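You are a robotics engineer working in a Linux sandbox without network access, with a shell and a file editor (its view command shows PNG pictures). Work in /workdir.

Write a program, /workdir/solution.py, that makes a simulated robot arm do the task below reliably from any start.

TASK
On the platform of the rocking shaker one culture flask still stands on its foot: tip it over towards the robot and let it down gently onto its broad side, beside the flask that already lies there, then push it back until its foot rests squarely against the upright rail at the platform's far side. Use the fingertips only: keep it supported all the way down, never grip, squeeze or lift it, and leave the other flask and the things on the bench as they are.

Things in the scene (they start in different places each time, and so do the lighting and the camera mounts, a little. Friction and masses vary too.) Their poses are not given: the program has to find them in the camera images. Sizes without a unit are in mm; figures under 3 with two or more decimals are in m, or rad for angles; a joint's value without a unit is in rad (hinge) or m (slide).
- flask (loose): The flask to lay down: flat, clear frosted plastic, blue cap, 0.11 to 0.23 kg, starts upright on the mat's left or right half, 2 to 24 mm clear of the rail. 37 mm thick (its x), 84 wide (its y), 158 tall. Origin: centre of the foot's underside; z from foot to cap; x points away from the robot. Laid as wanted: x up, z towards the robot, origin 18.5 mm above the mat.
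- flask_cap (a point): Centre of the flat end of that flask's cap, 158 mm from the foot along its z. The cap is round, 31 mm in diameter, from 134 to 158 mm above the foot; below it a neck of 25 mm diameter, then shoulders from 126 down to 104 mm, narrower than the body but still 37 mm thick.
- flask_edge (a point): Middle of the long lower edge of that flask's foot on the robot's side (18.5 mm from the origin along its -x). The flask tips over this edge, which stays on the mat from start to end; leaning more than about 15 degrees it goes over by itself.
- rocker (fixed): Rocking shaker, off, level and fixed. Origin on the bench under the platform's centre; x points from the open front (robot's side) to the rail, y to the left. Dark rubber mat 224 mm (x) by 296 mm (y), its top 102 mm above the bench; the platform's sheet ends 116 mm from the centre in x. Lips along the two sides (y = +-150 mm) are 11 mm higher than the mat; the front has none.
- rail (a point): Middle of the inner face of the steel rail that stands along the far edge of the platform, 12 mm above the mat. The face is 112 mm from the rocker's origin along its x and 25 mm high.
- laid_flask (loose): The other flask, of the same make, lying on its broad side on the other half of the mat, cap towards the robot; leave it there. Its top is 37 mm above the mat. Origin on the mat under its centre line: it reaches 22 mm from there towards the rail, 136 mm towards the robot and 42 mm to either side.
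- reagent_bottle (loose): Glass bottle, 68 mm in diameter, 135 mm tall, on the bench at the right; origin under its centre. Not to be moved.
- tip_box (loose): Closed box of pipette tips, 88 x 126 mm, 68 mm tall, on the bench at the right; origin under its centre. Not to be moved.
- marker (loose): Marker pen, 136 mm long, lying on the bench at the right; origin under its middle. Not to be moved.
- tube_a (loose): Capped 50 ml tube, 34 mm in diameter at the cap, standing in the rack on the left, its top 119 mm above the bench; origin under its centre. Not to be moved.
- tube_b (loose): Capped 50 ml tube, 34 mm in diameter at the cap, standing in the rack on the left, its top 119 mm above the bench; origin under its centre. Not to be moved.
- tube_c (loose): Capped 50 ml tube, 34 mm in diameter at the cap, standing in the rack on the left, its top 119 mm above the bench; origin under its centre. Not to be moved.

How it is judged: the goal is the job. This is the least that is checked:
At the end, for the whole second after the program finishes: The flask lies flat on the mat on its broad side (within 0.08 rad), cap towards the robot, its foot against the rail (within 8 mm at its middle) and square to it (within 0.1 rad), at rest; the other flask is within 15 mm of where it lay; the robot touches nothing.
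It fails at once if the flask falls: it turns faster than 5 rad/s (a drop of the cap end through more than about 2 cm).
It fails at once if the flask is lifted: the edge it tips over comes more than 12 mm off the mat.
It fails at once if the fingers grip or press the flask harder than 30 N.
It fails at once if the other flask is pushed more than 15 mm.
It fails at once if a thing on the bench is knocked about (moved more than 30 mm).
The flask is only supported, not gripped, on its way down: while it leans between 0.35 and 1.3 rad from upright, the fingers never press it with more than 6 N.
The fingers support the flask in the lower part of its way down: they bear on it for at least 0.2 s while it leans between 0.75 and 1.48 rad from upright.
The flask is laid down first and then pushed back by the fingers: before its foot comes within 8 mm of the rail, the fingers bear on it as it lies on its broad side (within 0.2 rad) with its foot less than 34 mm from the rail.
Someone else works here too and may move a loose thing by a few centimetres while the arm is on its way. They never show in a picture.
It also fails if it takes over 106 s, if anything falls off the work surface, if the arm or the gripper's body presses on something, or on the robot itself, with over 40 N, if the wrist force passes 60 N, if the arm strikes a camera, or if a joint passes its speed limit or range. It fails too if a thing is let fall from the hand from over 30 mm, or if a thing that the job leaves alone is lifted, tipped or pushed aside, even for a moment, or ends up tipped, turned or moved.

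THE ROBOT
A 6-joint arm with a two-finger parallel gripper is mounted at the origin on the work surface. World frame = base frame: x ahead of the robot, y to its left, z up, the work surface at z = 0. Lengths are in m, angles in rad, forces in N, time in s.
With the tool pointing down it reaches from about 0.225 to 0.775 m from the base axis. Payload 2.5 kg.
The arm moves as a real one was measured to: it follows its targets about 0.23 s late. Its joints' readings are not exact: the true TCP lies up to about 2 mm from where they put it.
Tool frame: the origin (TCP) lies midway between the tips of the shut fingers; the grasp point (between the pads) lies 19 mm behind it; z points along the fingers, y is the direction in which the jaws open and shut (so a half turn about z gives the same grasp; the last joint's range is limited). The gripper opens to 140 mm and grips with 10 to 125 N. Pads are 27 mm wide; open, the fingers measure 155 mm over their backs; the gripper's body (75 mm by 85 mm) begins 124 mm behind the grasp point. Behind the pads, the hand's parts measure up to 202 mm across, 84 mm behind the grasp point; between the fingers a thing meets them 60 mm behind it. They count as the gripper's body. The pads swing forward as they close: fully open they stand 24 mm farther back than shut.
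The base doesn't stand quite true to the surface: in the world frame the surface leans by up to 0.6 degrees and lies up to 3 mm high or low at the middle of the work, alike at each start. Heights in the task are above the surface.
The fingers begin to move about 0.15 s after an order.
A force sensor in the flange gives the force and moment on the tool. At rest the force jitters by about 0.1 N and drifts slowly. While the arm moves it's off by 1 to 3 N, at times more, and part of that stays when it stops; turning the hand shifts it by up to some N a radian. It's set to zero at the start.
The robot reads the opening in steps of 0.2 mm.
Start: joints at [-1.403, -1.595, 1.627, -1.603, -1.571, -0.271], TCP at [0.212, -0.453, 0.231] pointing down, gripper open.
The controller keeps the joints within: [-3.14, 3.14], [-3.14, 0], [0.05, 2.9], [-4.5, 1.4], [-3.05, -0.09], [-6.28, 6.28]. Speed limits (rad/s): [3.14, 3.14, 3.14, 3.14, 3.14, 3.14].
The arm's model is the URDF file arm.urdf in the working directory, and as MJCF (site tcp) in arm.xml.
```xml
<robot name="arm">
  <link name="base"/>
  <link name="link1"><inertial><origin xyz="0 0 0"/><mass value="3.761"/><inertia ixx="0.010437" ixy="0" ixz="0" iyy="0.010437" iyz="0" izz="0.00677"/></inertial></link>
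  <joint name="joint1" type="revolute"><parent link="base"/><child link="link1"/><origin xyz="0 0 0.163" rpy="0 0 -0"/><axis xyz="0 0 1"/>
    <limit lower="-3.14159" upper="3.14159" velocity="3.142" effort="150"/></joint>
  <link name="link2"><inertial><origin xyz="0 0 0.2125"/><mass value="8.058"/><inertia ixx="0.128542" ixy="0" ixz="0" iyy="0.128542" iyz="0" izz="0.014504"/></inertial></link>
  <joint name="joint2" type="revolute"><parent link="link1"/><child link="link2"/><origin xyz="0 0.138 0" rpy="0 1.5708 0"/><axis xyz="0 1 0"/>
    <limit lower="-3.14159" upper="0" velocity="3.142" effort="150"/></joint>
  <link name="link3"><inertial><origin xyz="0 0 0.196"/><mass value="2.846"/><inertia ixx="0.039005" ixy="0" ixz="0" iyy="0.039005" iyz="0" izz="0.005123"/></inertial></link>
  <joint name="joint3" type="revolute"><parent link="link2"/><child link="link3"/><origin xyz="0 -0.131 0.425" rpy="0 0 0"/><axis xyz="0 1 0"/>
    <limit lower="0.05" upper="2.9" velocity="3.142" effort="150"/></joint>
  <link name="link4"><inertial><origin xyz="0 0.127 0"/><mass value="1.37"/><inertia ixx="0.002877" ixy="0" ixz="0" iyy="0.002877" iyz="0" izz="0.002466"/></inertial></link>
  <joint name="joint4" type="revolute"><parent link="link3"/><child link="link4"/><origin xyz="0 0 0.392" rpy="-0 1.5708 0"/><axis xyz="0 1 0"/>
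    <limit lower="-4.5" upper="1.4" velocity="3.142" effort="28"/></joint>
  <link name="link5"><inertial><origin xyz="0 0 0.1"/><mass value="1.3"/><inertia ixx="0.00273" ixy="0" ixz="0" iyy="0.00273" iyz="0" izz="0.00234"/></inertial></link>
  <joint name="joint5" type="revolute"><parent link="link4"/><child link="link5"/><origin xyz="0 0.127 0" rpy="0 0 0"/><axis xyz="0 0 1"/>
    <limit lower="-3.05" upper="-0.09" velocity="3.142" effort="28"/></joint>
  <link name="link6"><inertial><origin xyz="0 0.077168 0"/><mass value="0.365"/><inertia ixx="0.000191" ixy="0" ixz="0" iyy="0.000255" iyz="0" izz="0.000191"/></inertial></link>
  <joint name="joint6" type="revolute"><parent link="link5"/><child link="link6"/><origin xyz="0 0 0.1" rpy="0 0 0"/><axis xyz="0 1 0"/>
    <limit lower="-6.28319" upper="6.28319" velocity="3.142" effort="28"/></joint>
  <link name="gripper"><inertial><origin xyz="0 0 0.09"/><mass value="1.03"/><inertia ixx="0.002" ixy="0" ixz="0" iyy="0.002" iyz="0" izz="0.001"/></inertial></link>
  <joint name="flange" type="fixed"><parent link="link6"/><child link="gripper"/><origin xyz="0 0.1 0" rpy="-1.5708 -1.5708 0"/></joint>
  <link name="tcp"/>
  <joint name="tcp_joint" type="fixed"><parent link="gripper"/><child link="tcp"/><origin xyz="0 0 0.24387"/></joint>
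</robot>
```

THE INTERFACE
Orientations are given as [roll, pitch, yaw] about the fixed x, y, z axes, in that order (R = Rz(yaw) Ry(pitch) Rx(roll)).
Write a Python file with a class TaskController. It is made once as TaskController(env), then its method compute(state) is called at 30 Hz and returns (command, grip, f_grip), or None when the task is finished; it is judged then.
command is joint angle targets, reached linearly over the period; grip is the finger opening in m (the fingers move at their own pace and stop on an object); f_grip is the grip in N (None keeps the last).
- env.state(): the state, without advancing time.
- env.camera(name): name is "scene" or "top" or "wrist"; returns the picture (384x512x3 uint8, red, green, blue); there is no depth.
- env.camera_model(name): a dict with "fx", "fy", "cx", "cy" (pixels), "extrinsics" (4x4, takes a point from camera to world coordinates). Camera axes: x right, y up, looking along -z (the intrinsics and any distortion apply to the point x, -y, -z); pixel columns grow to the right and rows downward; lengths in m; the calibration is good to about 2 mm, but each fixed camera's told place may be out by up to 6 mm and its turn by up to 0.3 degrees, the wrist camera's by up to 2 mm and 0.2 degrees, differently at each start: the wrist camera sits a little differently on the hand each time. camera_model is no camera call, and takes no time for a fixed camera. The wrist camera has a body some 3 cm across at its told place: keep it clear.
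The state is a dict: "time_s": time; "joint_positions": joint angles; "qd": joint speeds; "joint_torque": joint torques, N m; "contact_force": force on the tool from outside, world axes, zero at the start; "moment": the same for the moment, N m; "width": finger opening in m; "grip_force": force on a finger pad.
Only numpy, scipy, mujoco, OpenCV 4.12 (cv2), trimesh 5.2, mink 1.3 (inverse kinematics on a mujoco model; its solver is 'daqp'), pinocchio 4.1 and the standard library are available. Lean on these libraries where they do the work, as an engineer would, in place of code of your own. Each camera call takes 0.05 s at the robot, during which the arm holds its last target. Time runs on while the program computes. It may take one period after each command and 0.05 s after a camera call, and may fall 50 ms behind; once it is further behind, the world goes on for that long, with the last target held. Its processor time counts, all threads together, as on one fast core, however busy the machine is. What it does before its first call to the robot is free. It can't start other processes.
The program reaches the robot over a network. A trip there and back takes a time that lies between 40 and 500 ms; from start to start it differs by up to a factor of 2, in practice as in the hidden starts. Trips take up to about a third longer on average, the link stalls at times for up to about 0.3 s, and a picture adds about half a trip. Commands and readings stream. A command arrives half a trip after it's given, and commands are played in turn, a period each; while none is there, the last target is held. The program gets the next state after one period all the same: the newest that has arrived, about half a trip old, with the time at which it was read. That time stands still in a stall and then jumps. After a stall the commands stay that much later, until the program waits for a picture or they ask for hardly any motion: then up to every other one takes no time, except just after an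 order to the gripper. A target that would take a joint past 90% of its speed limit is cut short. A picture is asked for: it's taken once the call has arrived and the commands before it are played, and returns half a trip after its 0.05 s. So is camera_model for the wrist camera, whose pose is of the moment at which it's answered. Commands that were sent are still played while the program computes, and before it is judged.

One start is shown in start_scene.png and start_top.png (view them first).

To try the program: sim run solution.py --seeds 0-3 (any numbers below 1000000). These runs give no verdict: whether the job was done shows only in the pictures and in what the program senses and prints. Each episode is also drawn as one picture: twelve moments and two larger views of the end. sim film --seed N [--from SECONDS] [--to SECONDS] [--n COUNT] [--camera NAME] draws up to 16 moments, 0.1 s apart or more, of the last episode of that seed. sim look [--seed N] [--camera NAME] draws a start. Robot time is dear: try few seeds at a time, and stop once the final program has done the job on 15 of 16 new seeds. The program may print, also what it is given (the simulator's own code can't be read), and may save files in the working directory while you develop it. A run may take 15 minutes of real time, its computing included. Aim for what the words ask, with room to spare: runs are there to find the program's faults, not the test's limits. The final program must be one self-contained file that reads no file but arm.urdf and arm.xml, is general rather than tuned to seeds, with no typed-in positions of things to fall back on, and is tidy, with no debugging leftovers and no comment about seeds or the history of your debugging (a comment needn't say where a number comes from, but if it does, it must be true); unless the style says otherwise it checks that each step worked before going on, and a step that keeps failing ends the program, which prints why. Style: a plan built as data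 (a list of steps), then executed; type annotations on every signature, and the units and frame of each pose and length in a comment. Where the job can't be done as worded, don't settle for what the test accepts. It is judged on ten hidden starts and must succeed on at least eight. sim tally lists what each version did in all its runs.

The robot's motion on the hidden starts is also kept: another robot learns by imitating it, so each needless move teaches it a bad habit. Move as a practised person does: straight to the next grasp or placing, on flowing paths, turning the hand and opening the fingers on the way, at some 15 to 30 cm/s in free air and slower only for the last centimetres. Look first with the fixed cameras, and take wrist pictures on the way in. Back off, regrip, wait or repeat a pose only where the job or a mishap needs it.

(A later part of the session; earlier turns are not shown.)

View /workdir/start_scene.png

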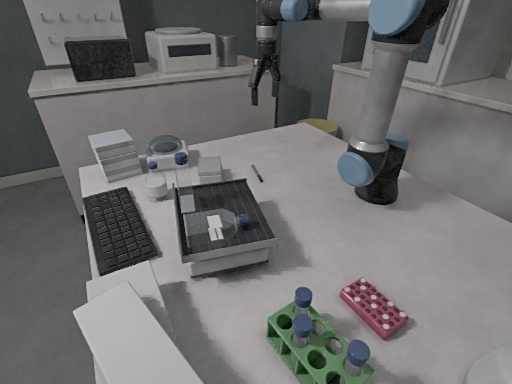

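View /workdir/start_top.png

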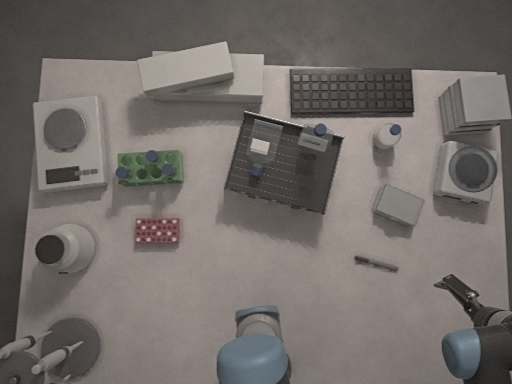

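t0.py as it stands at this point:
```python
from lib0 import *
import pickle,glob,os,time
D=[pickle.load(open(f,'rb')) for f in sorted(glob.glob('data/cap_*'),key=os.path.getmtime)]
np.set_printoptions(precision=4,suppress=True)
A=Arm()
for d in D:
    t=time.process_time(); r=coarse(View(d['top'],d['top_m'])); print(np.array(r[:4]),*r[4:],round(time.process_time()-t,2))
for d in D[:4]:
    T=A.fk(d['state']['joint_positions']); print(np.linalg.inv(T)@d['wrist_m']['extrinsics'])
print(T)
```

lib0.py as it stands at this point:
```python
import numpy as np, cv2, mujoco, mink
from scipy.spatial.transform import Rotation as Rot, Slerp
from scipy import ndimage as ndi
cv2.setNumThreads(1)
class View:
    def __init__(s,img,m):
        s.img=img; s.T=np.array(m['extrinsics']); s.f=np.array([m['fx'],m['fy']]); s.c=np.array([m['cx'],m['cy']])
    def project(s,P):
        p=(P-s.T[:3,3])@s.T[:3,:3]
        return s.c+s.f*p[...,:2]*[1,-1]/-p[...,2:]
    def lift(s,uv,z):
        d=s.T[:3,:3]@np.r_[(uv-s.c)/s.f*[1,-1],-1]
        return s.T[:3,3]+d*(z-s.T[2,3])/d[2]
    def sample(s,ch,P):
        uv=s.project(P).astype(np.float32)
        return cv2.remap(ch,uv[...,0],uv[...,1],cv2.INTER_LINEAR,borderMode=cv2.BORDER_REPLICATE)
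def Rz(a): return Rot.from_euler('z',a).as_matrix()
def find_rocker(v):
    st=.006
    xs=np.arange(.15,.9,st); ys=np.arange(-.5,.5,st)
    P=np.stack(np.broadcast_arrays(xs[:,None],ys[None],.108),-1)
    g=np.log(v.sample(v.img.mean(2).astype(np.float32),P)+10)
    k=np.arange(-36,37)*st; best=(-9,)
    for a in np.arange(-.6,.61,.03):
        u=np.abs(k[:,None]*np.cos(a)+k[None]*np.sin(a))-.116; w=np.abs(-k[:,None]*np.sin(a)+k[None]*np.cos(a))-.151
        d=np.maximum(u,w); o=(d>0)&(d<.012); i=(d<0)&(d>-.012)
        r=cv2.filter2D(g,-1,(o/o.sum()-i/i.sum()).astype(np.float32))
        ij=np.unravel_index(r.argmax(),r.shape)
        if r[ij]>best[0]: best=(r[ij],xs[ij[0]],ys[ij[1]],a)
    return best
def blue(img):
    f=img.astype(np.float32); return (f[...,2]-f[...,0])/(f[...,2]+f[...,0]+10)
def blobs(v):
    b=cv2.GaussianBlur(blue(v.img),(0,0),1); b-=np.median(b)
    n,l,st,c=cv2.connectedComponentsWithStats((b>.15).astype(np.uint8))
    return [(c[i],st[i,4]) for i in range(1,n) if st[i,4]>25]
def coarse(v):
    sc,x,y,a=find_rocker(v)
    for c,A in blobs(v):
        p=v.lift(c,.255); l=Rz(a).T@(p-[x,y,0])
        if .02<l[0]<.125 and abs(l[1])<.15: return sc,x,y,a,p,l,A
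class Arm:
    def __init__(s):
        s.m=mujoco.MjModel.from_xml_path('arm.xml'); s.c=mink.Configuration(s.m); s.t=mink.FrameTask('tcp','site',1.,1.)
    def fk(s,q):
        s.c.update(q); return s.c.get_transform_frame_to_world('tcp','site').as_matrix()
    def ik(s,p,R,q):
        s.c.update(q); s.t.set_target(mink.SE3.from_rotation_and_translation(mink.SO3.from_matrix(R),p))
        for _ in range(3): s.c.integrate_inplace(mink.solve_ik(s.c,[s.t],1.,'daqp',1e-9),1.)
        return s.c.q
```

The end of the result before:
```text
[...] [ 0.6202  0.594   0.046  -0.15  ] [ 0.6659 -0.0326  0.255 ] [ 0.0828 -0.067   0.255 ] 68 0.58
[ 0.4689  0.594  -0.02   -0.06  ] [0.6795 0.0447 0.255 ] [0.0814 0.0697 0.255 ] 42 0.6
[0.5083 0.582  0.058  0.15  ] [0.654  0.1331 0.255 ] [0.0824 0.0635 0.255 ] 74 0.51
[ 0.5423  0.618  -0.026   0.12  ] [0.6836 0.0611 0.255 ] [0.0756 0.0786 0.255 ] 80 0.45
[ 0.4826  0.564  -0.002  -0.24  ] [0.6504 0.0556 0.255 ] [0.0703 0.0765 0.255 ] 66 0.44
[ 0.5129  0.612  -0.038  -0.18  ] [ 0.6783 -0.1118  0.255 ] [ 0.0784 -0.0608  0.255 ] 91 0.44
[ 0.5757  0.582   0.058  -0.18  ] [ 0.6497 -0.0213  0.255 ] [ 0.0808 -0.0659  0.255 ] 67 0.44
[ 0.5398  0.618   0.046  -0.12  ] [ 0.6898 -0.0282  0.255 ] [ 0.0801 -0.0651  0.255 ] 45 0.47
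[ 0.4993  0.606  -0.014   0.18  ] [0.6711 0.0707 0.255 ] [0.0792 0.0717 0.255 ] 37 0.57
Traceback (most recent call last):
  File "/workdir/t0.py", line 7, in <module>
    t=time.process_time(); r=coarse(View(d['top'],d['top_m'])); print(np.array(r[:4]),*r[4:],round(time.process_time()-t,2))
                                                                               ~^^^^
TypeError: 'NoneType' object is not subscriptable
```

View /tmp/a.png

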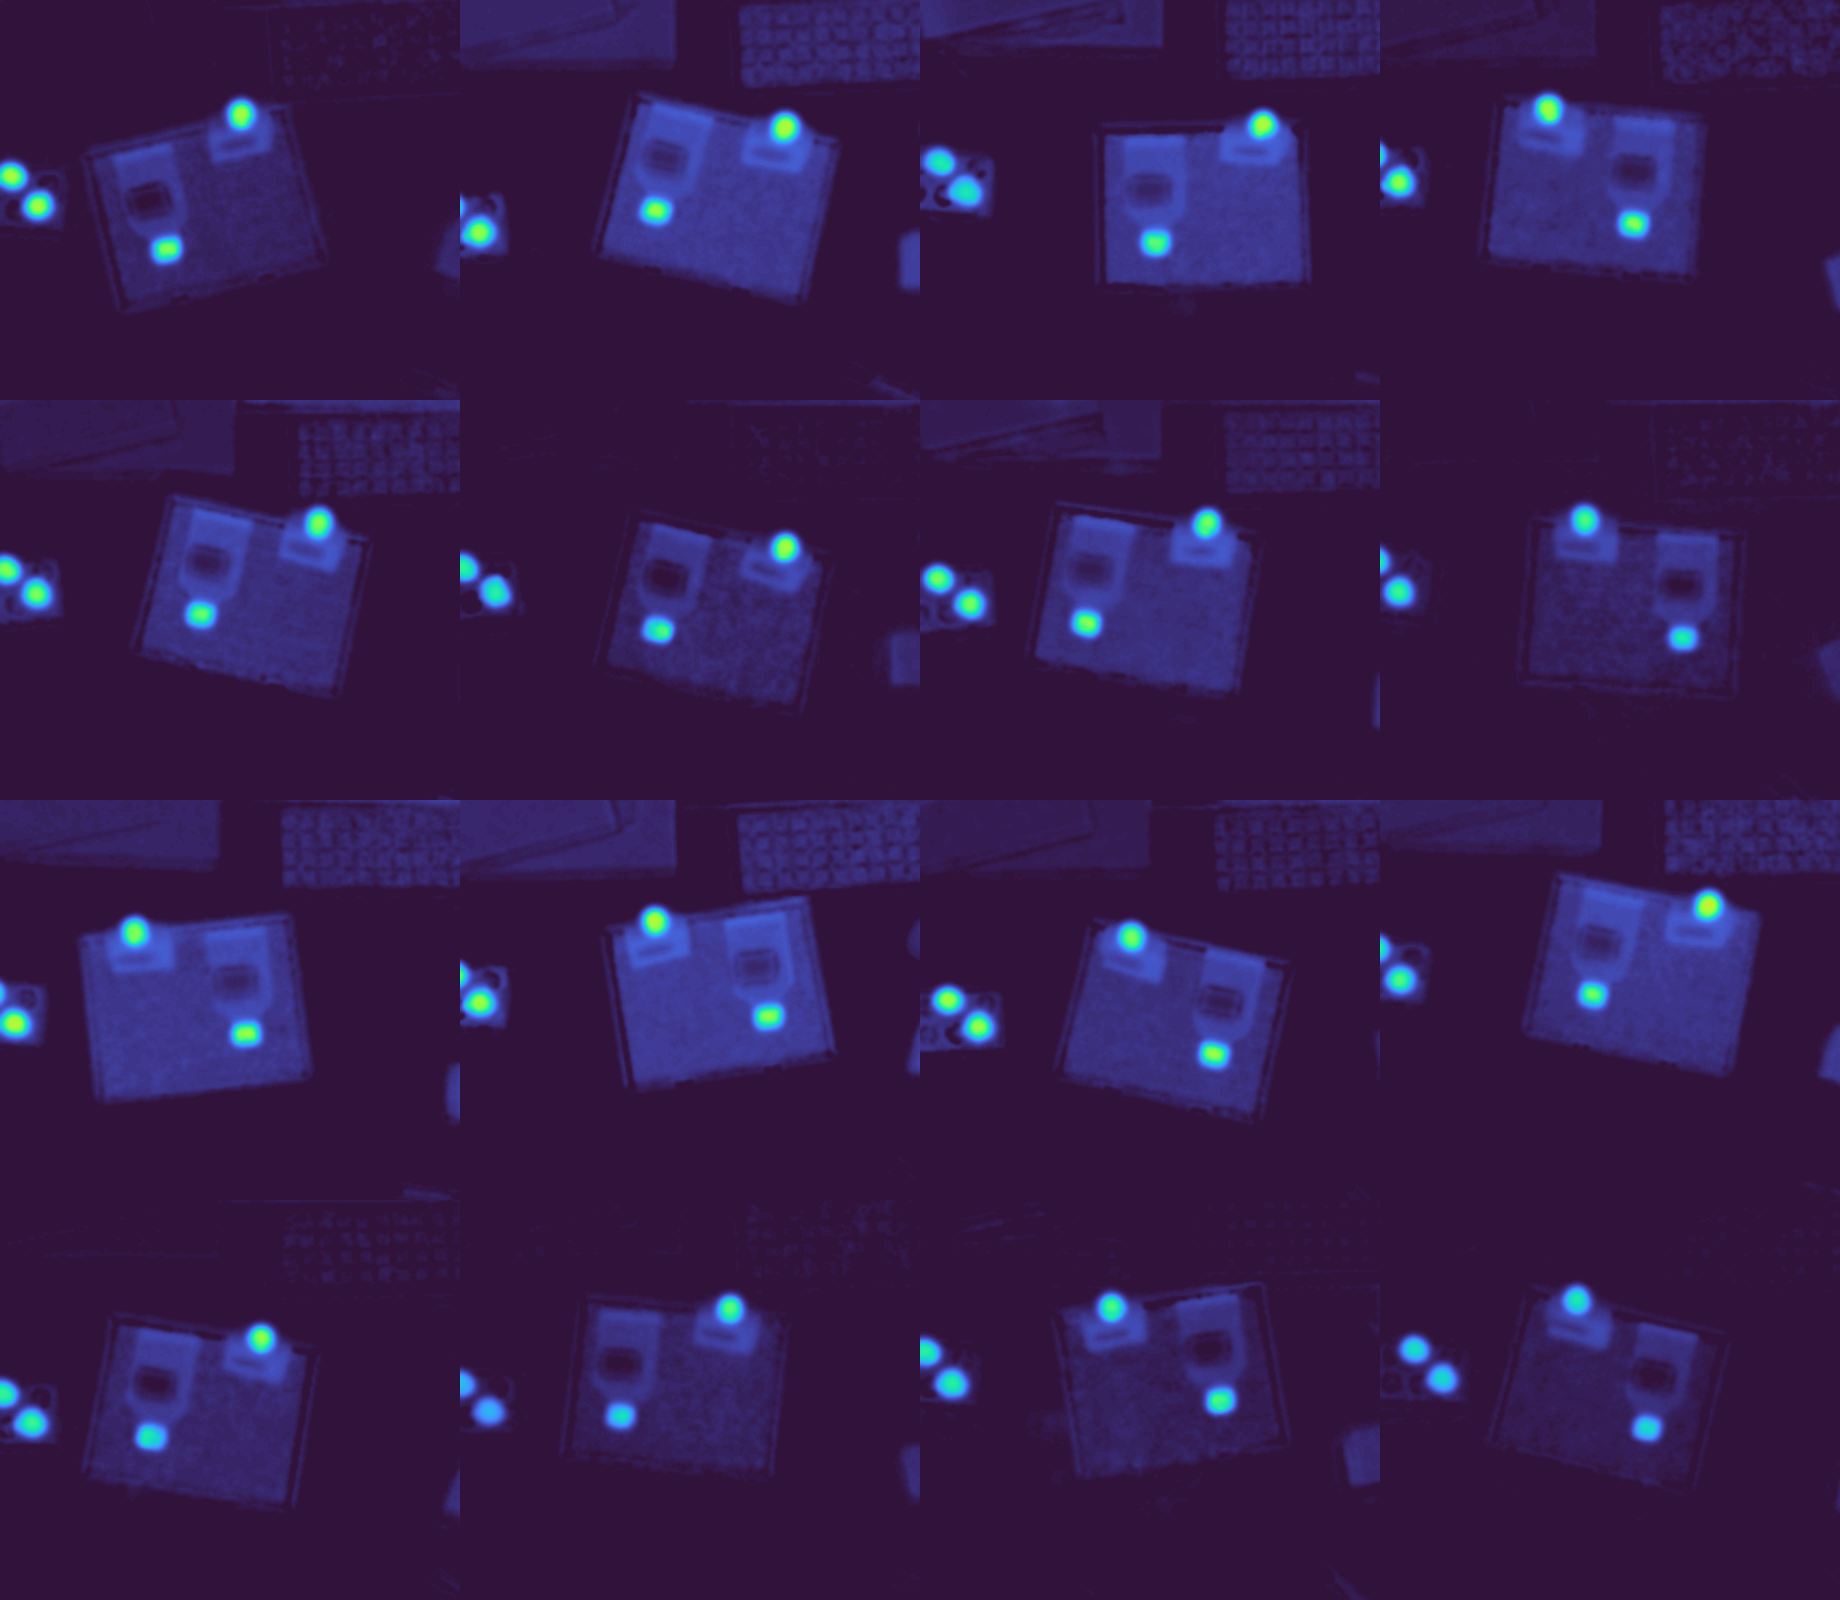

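```bash
cd /workdir; python - <<'E'
s=open('lib0.py').read()
a=s.index('def coarse'); b=s.index('class Arm')
s=s[:a]+'''def coarse(v):
    sc,x,y,a=find_rocker(v)
    L=np.stack(np.broadcast_arrays(np.arange(.02,.13,.001)[:,None],np.arange(-.14,.14,.001)[None],.255),-1)
    P=L@Rz(a).T+[x,y,0]
    r=v.sample(cv2.GaussianBlur(blue(v.img),(0,0),2.5),P); ij=np.unravel_index(r.argmax(),r.shape)
    return sc,x,y,a,P[ij],L[ij],r[ij]
'''+s[b:]
open('lib0.py','w').write(s)
E
python t0.py | tail -23
cat lib0.py > hover.py; cat >> hover.py <<'E'
import pickle
def hand(yaw,tilt):
    return Rz(yaw)@Rot.from_euler('y',-tilt).as_matrix()@R0
class TaskController:
    def __init__(s,env):
        global R0
        s.env=env; s.arm=Arm(); s.st=env.state(); s.q=s.st['joint_positions'].copy(); s.T=s.arm.fk(s.q); s.w=.14
        sg=np.sign(s.T[0,1]); R0=np.array([[0,sg,0],[sg,0,0],[0,0,-1.]])
        s.log=dict(pics=[],st=[]); s.g=s.run()
    def pic(s,n):
        t0=s.env.state(); im=s.env.camera(n); t1=s.env.state(); m=s.env.camera_model(n); s.log['pics'].append((n,im,m,t0,t1,s.env.state())); return View(im,m)
    def move(s,p,R,w,T,lift=0):
        p0=s.T[:3,3].copy(); sl=Slerp([0,1],Rot.from_matrix([s.T[:3,:3],R])); w0=s.w
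        for u in np.linspace(0,1,int(T*30)+1)[1:]:
            u=u*u*(3-2*u); pp=p0+(p-p0)*u+[0,0,lift*4*u*(1-u)]
            s.q=s.arm.ik(pp,sl(u).as_matrix(),s.q); s.w=w0+(w-w0)*u
            yield s.q,s.w,10
        s.T=s.arm.fk(s.q)
    def wait(s,T):
        for _ in range(int(T*30)): yield s.q,s.w,10
    def run(s):
        sc,x,y,a,p,l,_=coarse(s.pic('top'))
        yield from s.move(p+[0,0,.045],hand(a,.1),.05,2.8,.04)
        s.pic('wrist')
        yield from s.wait(.5)
        s.pic('wrist'); s.pic('scene'); s.pic('top')
        yield from s.move(p+Rz(a)@[-.09,0,.03],hand(a,.35),.08,1.2)
        yield from s.wait(.5)
        s.pic('wrist')
        yield from s.move(p+Rz(a)@[-.17,0,-.10],hand(a,.55),.036,1.5)
        yield from s.wait(.5)
        s.pic('wrist'); s.pic('scene')
        pickle.dump(s.log,open(f'data/hov_{int(s.log["pics"][0][2]["extrinsics"][0][3]*1e7)}.pkl','wb'))
    def compute(s,st):
        s.st=st; c=next(s.g,None); s.log['st'].append((st,c)); return c
E
sim run hover.py --seeds 2-3
```

```text
[ 0.5398  0.618   0.046  -0.12  ] [ 0.6885 -0.029   0.255 ] [ 0.079 -0.066  0.255] 0.12639923 0.43
[ 0.4993  0.606  -0.014   0.18  ] [0.6708 0.071  0.255 ] [0.079 0.072 0.255] 0.11736157 0.44
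[ 0.4191  0.6     0.04   -0.24  ] [0.689  0.0841 0.255 ] [0.076 0.064 0.255] 0.09579245 0.44
[[ 0.0015  0.9753  0.2209  0.0737]
 [ 1.     -0.0014 -0.0003 -0.0051]
 [ 0.      0.2209 -0.9753 -0.2234]
 [ 0.      0.      0.      1.    ]]
[[ 0.0015  0.9753  0.2209  0.0737]
 [ 1.     -0.0014 -0.0003 -0.0051]
 [ 0.      0.2209 -0.9753 -0.2234]
 [ 0.      0.      0.      1.    ]]
[[ 0.0015  0.9753  0.2209  0.0737]
 [ 1.     -0.0014 -0.0003 -0.0051]
 [ 0.      0.2209 -0.9753 -0.2234]
 [ 0.      0.      0.      1.    ]]
[[ 0.0015  0.9753  0.2209  0.0737]
 [ 1.     -0.0014 -0.0003 -0.0051]
 [ 0.      0.2209 -0.9753 -0.2234]
 [ 0.      0.      0.      1.    ]]
[[ 0.4249 -0.9053 -0.      0.2124]
 [-0.9053 -0.4249  0.     -0.4526]
 [-0.      0.     -1.      0.2312]
 [ 0.      0.      0.      1.    ]]
seed 2: ran (12.67 s, 0.13 s of it while the program computed)
  peaks (forces smoothed over 0.04 s; joint_speed as a share of its limit): {'wrist_N': 0.57, 'joint_speed': 0.3}
seed 3: ran (11.31 s, 0.12 s of it while the program computed)
  peaks (forces smoothed over 0.04 s; joint_speed as a share of its limit): {'wrist_N': 0.57, 'joint_speed': 0.26}
seed 2 drawn, picture: /workdir/pics/film_18_2.png
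seed 3 drawn, picture: /workdir/pics/film_18_3.png
2 run
```

```bash
cd /workdir; cat > t2.py <<'E'
from lib0 import *
import pickle,glob,os
np.set_printoptions(precision=4,suppress=True,linewidth=200)
A=Arm(); rows=[]
for f in sorted(glob.glob('data/hov_*'),key=os.path.getmtime):
    L=pickle.load(open(f,'rb')); ims=[]
    for n,im,m,t0,t1,t2 in L['pics']:
        print(n,t0['time_s'],t1['time_s'],t2['time_s'],t1['width'])
        if n=='wrist':
            ims.append(im[...,::-1]); print(A.fk(t1['joint_positions'])[:3,3],A.fk(t2['joint_positions'])[:3,3],(np.linalg.inv(A.fk(t2['joint_positions']))@m['extrinsics'])[:3,3])
    rows.append(np.hstack(ims[1:]))
    cv2.imwrite(f'/tmp/w{len(rows)}.png',cv2.resize(ims[1][50:330,110:400],None,fx=4,fy=4,interpolation=cv2.INTER_CUBIC))
for st,c in L['st'][::4]:
    print(st['time_s'],A.fk(st['joint_positions'])[:3,3],A.fk(c[0])[:3,3],round(st['width'],4),round(c[1],4),st['contact_force'])
cv2.imwrite('/tmp/a.png',np.vstack(rows))
E
python t2.py
```

View /tmp/a.png

View /tmp/w1.png

View /workdir/pics/film_18_2.png

```text
top 0.0 0.2083 0.2083 0.139992
wrist 3.1333 3.4167 3.575 0.050008000000000004
[ 0.652  -0.1067  0.3007] [ 0.6549 -0.1043  0.3002] [ 0.0737 -0.0051 -0.2234]
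wrist 4.075 4.3667 4.5167 0.050008000000000004
[ 0.656  -0.1034  0.3   ] [ 0.656  -0.1035  0.3   ] [ 0.0737 -0.0051 -0.2234]
scene 4.5167 4.8 4.8 0.050008000000000004
top 4.8 5.075 5.075 0.050008000000000004
wrist 6.775 7.0583 7.2083 0.07995200000000001
[ 0.5661 -0.1061  0.285 ] [ 0.5661 -0.1062  0.285 ] [ 0.0737 -0.0051 -0.2234]
wrist 9.2083 9.5 9.65 0.036024
[ 0.4861 -0.1086  0.1551] [ 0.4861 -0.1086  0.155 ] [ 0.0737 -0.0051 -0.2234]
scene 9.65 9.9333 9.9333 0.036024
top 0.0 0.2917 0.2917 0.139992
wrist 3.225 3.6417 3.875 0.050008000000000004
[ 0.6454 -0.1064  0.3004] [ 0.6477 -0.1045  0.3   ] [ 0.0737 -0.0051 -0.2234]
wrist 4.375 4.7833 5.025 0.050008000000000004
[ 0.648  -0.1042  0.3   ] [ 0.648  -0.1042  0.3   ] [ 0.0737 -0.0051 -0.2234]
scene 5.025 5.4333 5.4333 0.050008000000000004
top 5.4333 5.8417 5.8417 0.050008000000000004
wrist 7.5417 7.95 8.1917 0.07995200000000001
[ 0.56   -0.0855  0.285 ] [ 0.56   -0.0855  0.285 ] [ 0.0737 -0.0051 -0.2234]
wrist 10.1917 10.6083 10.85 0.036024
[ 0.4818 -0.0688  0.155 ] [ 0.4818 -0.0688  0.155 ] [ 0.0737 -0.0051 -0.2234]
scene 10.85 11.25 11.25 0.036024
0.0 [ 0.2124 -0.4526  0.2312] [ 0.2126 -0.4525  0.2313] 0.14 0.14 [0. 0. 0.]
0.5583 [ 0.2124 -0.4526  0.2312] [ 0.2169 -0.4491  0.2335] 0.14 0.1391 [ 0.142  -0.2723 -0.066 ]
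0.6917 [ 0.2124 -0.4526  0.2312] [ 0.2264 -0.4415  0.2383] 0.14 0.1371 [ 0.1518  0.14   -0.1208]
0.825 [ 0.2127 -0.4525  0.2313] [ 0.2405 -0.4302  0.2453] 0.14 0.1342 [ 0.2283 -0.1149 -0.0492]
0.9583 [ 0.2149 -0.4506  0.2325] [ 0.2587 -0.4156  0.2537] 0.1392 0.1304 [-0.6002 -0.5569  0.7313]
1.0917 [ 0.2213 -0.4456  0.2357] [ 0.2805 -0.3982  0.263 ] 0.1374 0.1259 [-0.5425 -1.1501  0.2534]
1.225 [ 0.2323 -0.437   0.2411] [ 0.3052 -0.3784  0.2727] 0.1347 0.1208 [-1.1524 -1.1686  0.5496]
1.3583 [ 0.2476 -0.425   0.2483] [ 0.3323 -0.3567  0.2821] 0.131 0.1152 [-0.687  -1.6582 -1.9026]
1.4917 [ 0.2668 -0.4099  0.2568] [ 0.3613 -0.3336  0.2907] 0.1266 0.1092 [ 0.5049 -1.2949 -1.0639]
1.625 [ 0.2893 -0.3922  0.266 ] [ 0.3915 -0.3094  0.2982] 0.1216 0.103 [-0.5087 -1.6045 -1.4952]
1.7583 [ 0.3147 -0.3723  0.2754] [ 0.4224 -0.2847  0.3043] 0.1161 0.0966 [ 0.6897 -2.4211 -0.8351]
1.8917 [ 0.3422 -0.3505  0.2844] [ 0.4535 -0.2598  0.3088] 0.1102 0.0902 [-0.7012 -0.7963  1.3847]
2.025 [ 0.3713 -0.3274  0.2925] [ 0.4842 -0.2353  0.3117] 0.104 0.0839 [-1.1878 -0.151  -0.2702]
2.1583 [ 0.4015 -0.3034  0.2996] [ 0.5138 -0.2116  0.3129] 0.0976 0.0777 [-0.1416 -0.6994  0.0686]
2.2917 [ 0.4322 -0.2789  0.3052] [ 0.5419 -0.1891  0.3127] 0.0912 0.0719 [ 0.665  -0.7087 -0.5851]
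2.425 [ 0.4629 -0.2544  0.3092] [ 0.5679 -0.1683  0.3114] 0.0848 0.0665 [-1.7022  0.3984  0.4416]
2.5583 [ 0.4929 -0.2302  0.3117] [ 0.5912 -0.1496  0.3092] 0.0787 0.0617 [-0.262  -1.1294  1.2   ]
2.6917 [ 0.5219 -0.207   0.3126] [ 0.6113 -0.1336  0.3065] 0.0728 0.0576 [-1.1422 -1.494  -0.2813]
2.825 [ 0.5491 -0.185   0.3121] [ 0.6276 -0.1206  0.3039] 0.0673 0.0542 [-2.761  -1.0936 -1.4309]
2.9583 [ 0.574  -0.1648  0.3107] [ 0.6394 -0.1111  0.3017] 0.0625 0.0518 [-1.1801 -1.563   0.1437]
3.0917 [ 0.5961 -0.1469  0.3084] [ 0.6464 -0.1055  0.3003] 0.0582 0.0503 [-0.4932 -0.4928  0.051 ]
3.225 [ 0.6148 -0.1316  0.3059] [ 0.648  -0.1042  0.3   ] 0.0547 0.05 [-0.3604 -1.661  -0.0314]
4.0083 [ 0.6479 -0.1043  0.3   ] [ 0.648  -0.1042  0.3   ] 0.05 0.05 [-0.7573 -1.2431  0.7114]
4.1417 [ 0.648  -0.1043  0.3   ] [ 0.648  -0.1042  0.3   ] 0.05 0.05 [-1.1531 -1.5137  0.8441]
4.275 [ 0.648  -0.1042  0.3   ] [ 0.648  -0.1042  0.3   ] 0.05 0.05 [-0.9961 -1.4149  0.7766]
5.875 [ 0.648  -0.1042  0.3   ] [ 0.6472 -0.1041  0.2999] 0.05 0.0503 [-0.916  -1.1381  1.1484]
6.0083 [ 0.648  -0.1042  0.3   ] [ 0.6415 -0.1028  0.2989] 0.05 0.0522 [-0.9409 -1.3488  1.2818]
6.1417 [ 0.648  -0.1042  0.3   ] [ 0.6314 -0.1007  0.2972] 0.05 0.0557 [-1.0167 -1.2999  1.0783]
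6.275 [ 0.6475 -0.1042  0.2998] [ 0.6184 -0.0979  0.295 ] 0.0502 0.0601 [-0.1819 -2.1537  0.3613]
6.4083 [ 0.6443 -0.1035  0.2993] [ 0.604  -0.0948  0.2925] 0.0518 0.065 [-0.5686 -1.5019 -0.1299]
6.5417 [ 0.6373 -0.102   0.2982] [ 0.5896 -0.0918  0.29  ] 0.055 0.0699 [ 0.9047 -1.5835  0.5164]
6.675 [ 0.6268 -0.0998  0.2966] [ 0.5766 -0.089   0.2878] 0.0593 0.0743 [-0.6811 -1.7036 -0.7865]
6.8083 [ 0.6139 -0.0971  0.2947] [ 0.5665 -0.0869  0.2861] 0.0641 0.0778 [ 1.0483 -0.7568  1.6476]
6.9417 [ 0.5999 -0.0942  0.2924] [ 0.5608 -0.0856  0.2851] 0.0692 0.0797 [-0.5188 -0.6308  0.8794]
7.075 [ 0.5863 -0.0913  0.2901] [ 0.56   -0.0855  0.285 ] 0.0737 0.08 [-0.9937 -1.3021 -0.6626]
7.2083 [ 0.5746 -0.0887  0.288 ] [ 0.56   -0.0855  0.285 ] 0.0774 0.08 [-1.5692 -0.8331  0.6741]
7.3417 [ 0.5663 -0.0869  0.2864] [ 0.56   -0.0855  0.285 ] 0.0795 0.08 [-2.7653 -0.3108 -0.4231]
7.475 [ 0.5622 -0.0859  0.2856] [ 0.56   -0.0855  0.285 ] 0.08 0.08 [-1.7175 -1.3662  0.2224]
8.2583 [ 0.56   -0.0855  0.285 ] [ 0.559  -0.0853  0.2833] 0.08 0.0794 [-1.2229 -1.4247 -0.1771]
8.3917 [ 0.56   -0.0855  0.285 ] [ 0.5549 -0.0844  0.2765] 0.08 0.0771 [-1.1278 -1.4644 -0.075 ]
8.525 [ 0.56   -0.0855  0.285 ] [ 0.5482 -0.083   0.2655] 0.08 0.0734 [-0.9611 -1.4237 -0.1801]
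8.6583 [ 0.5594 -0.0854  0.284 ] [ 0.5397 -0.0811  0.2513] 0.0796 0.0686 [-0.6586 -1.5003  0.2402]
8.7917 [ 0.557  -0.0849  0.28  ] [ 0.5299 -0.0791  0.235 ] 0.0775 0.0631 [-0.0955 -2.2201  1.3218]
8.925 [ 0.5522 -0.0839  0.2719] [ 0.5196 -0.0769  0.2178] 0.074 0.0573 [-0.8331 -1.1669  0.1249]
9.0583 [ 0.5452 -0.0824  0.2603] [ 0.5093 -0.0747  0.2008] 0.0695 0.0515 [-0.6729 -1.6411  1.4254]
9.1917 [ 0.5366 -0.0807  0.2458] [ 0.4998 -0.0726  0.1849] 0.064 0.0461 [-0.4477 -0.9598 -0.3409]
9.325 [ 0.5269 -0.0786  0.2297] [ 0.4916 -0.0709  0.1714] 0.0582 0.0416 [-0.418  -1.1182  0.796 ]
9.4583 [ 0.5169 -0.0765  0.2129] [ 0.4855 -0.0696  0.1613] 0.0524 0.0381 [-0.2612 -1.2283  1.3565]
9.5917 [ 0.507  -0.0744  0.1965] [ 0.4822 -0.0689  0.1557] 0.047 0.0363 [-1.1859 -1.8931  0.1419]
9.725 [ 0.498  -0.0725  0.1817] [ 0.4817 -0.0688  0.155 ] 0.0423 0.036 [-0.6311 -2.0393  0.1735]
9.8583 [ 0.4907 -0.0709  0.1696] [ 0.4817 -0.0688  0.155 ] 0.0386 0.036 [-0.8867 -1.172  -0.4409]
9.9917 [ 0.4855 -0.0697  0.1612] [ 0.4817 -0.0688  0.155 ] 0.0365 0.036 [-1.7755 -1.0055  0.8672]
10.125 [ 0.483  -0.0691  0.1571] [ 0.4817 -0.0688  0.155 ] 0.036 0.036 [-1.0469 -1.728  -0.02  ]
```

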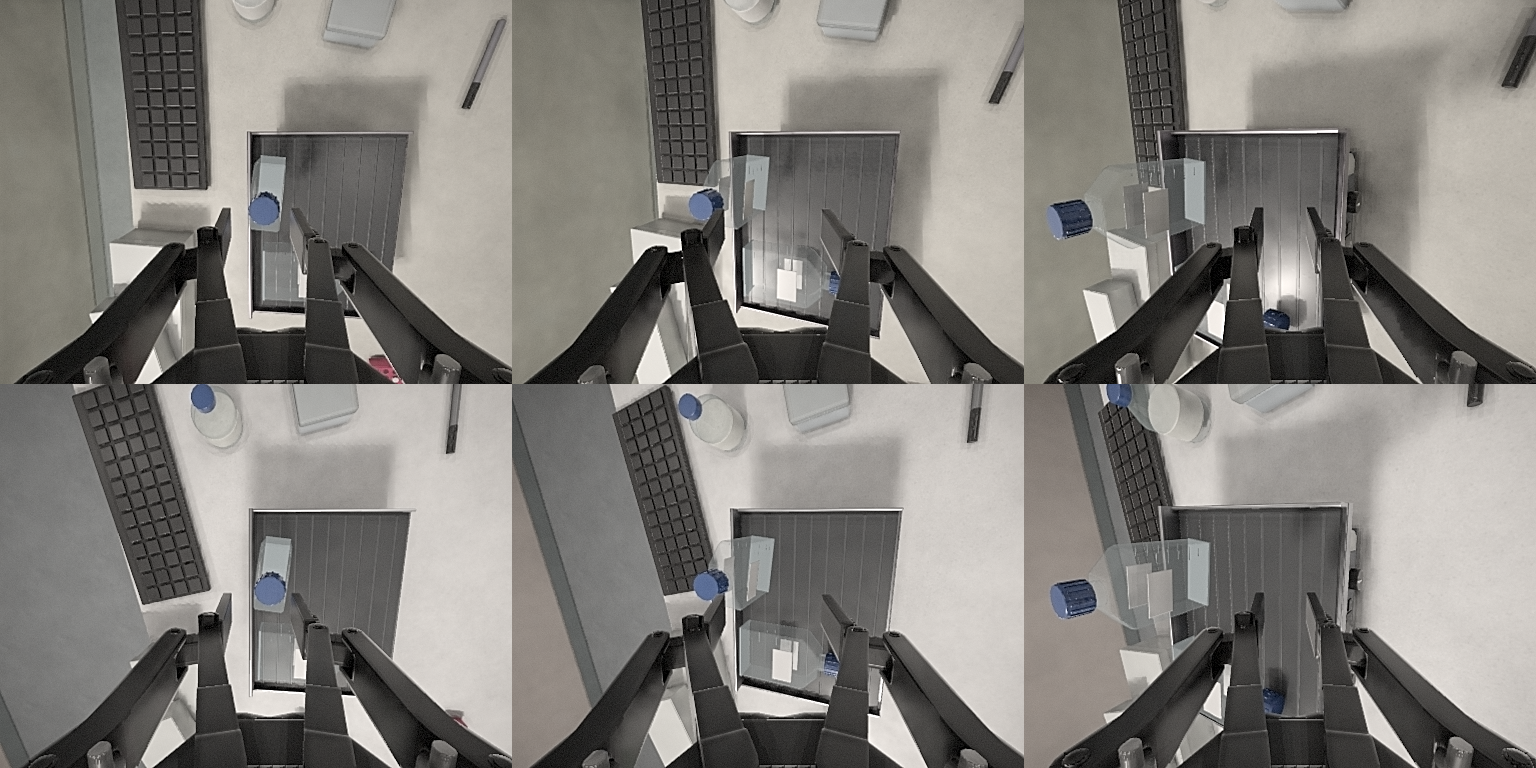

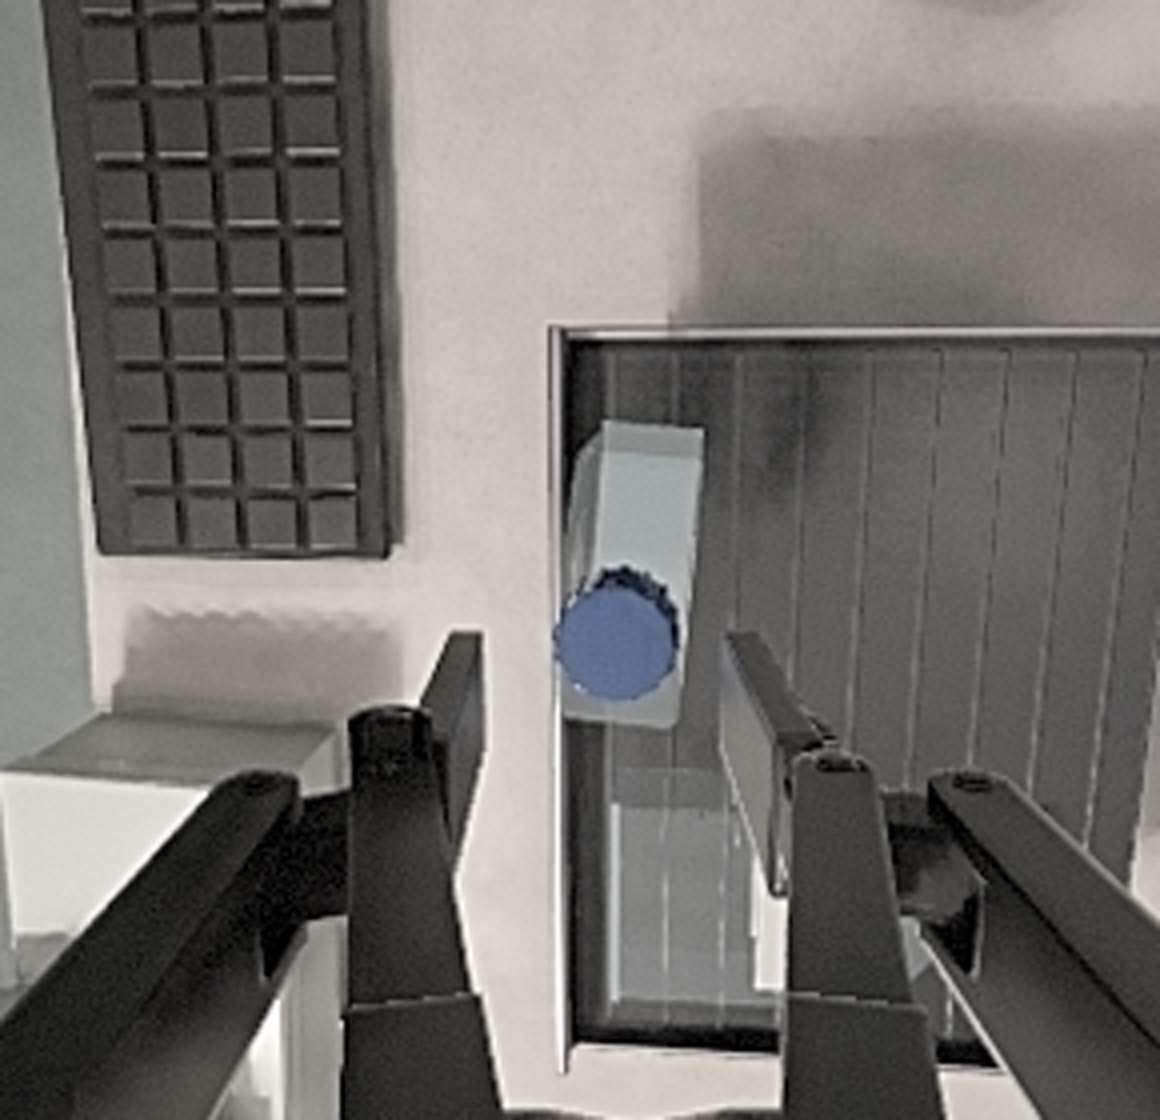

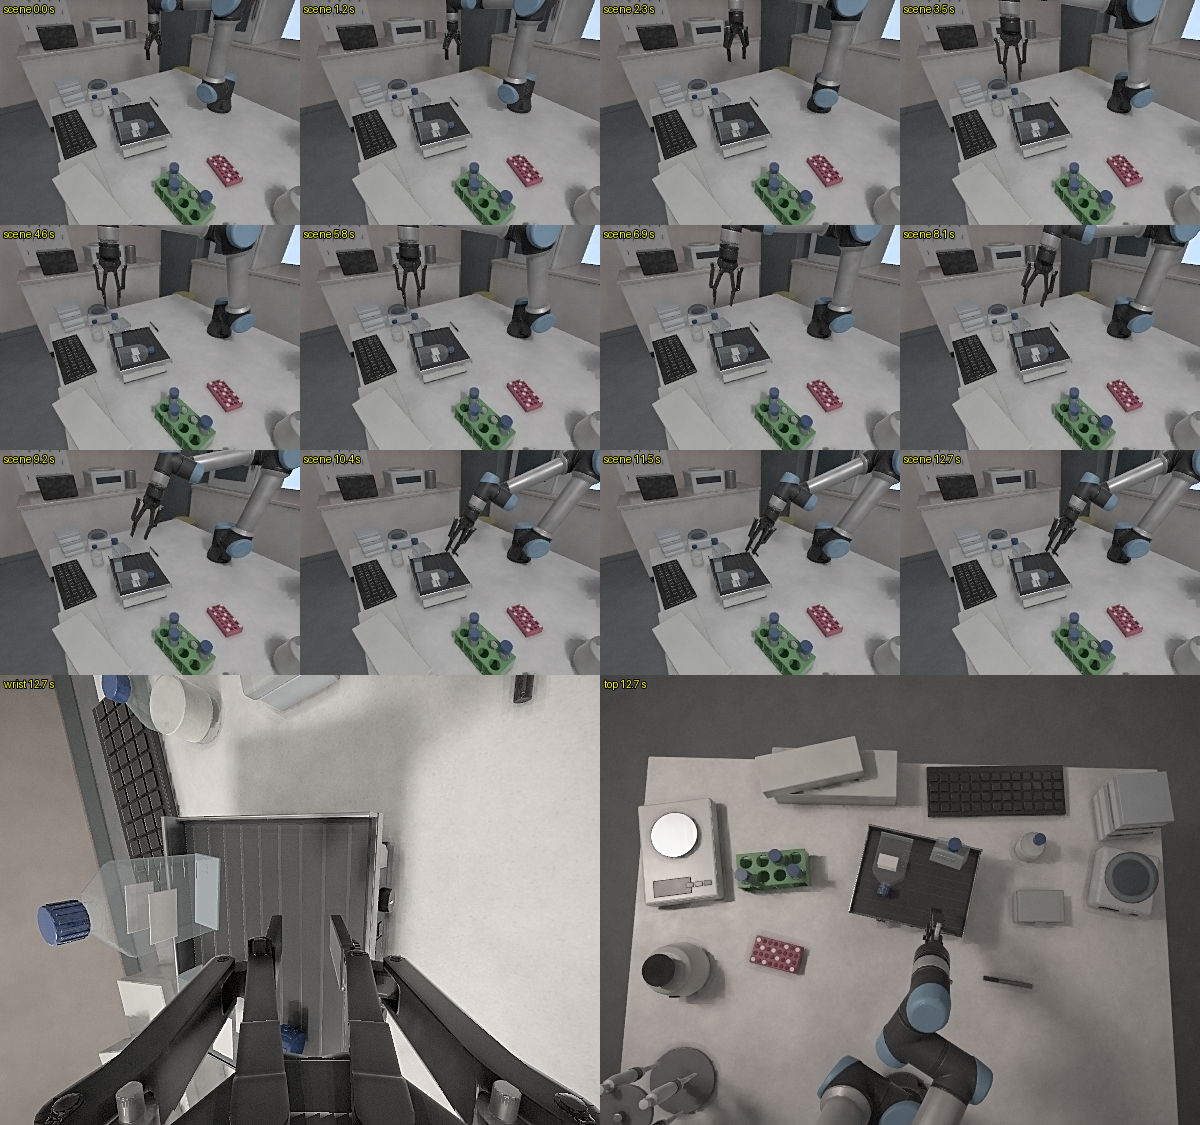

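```bash
cd /workdir; cat > t3.py <<'E'
from lib0 import *
import pickle,glob,os
np.set_printoptions(precision=4,suppress=True,linewidth=200)
ims=[]
for f in sorted(glob.glob('data/hov_*'),key=os.path.getmtime):
    L=pickle.load(open(f,'rb')); V=[View(p[1],p[2]) for p in L['pics']]
    sc,x,y,a,p,l,_=coarse(V[0]); print(x,y,a,p)
    G=np.stack(np.broadcast_arrays(np.arange(.15,-.15,-.0005)[:,None],np.arange(.17,-.17,-.0005)[None],.102),-1)
    r=[]
    for i in (2,5,6):
        im=V[i].sample(V[i].img,G@Rz(a).T+[x,y,0])[...,::-1].copy()
        for u in (-.112,.112):
            for w in (-.148,0,.148): cv2.drawMarker(im,(round((.17-w)*2000),round((.15-u)*2000)),(0,0,255),0,12)
        r.append(im)
    ims.append(np.hstack(r))
cv2.imwrite('/tmp/a.png',np.vstack(ims))
cv2.imwrite('/tmp/b.png',cv2.resize(V[6].img[100:260,20:380,::-1],None,fx=5,fy=5,interpolation=cv2.INTER_CUBIC))
E
python t3.py
```

View /tmp/a.png

View /tmp/b.png

```text
0.5700000000000004 -0.03799999999999959 0.030000000000000582 [ 0.656  -0.1034  0.255 ]
0.5880000000000004 -0.02599999999999958 -0.20999999999999963 [ 0.648  -0.1042  0.255 ]
```

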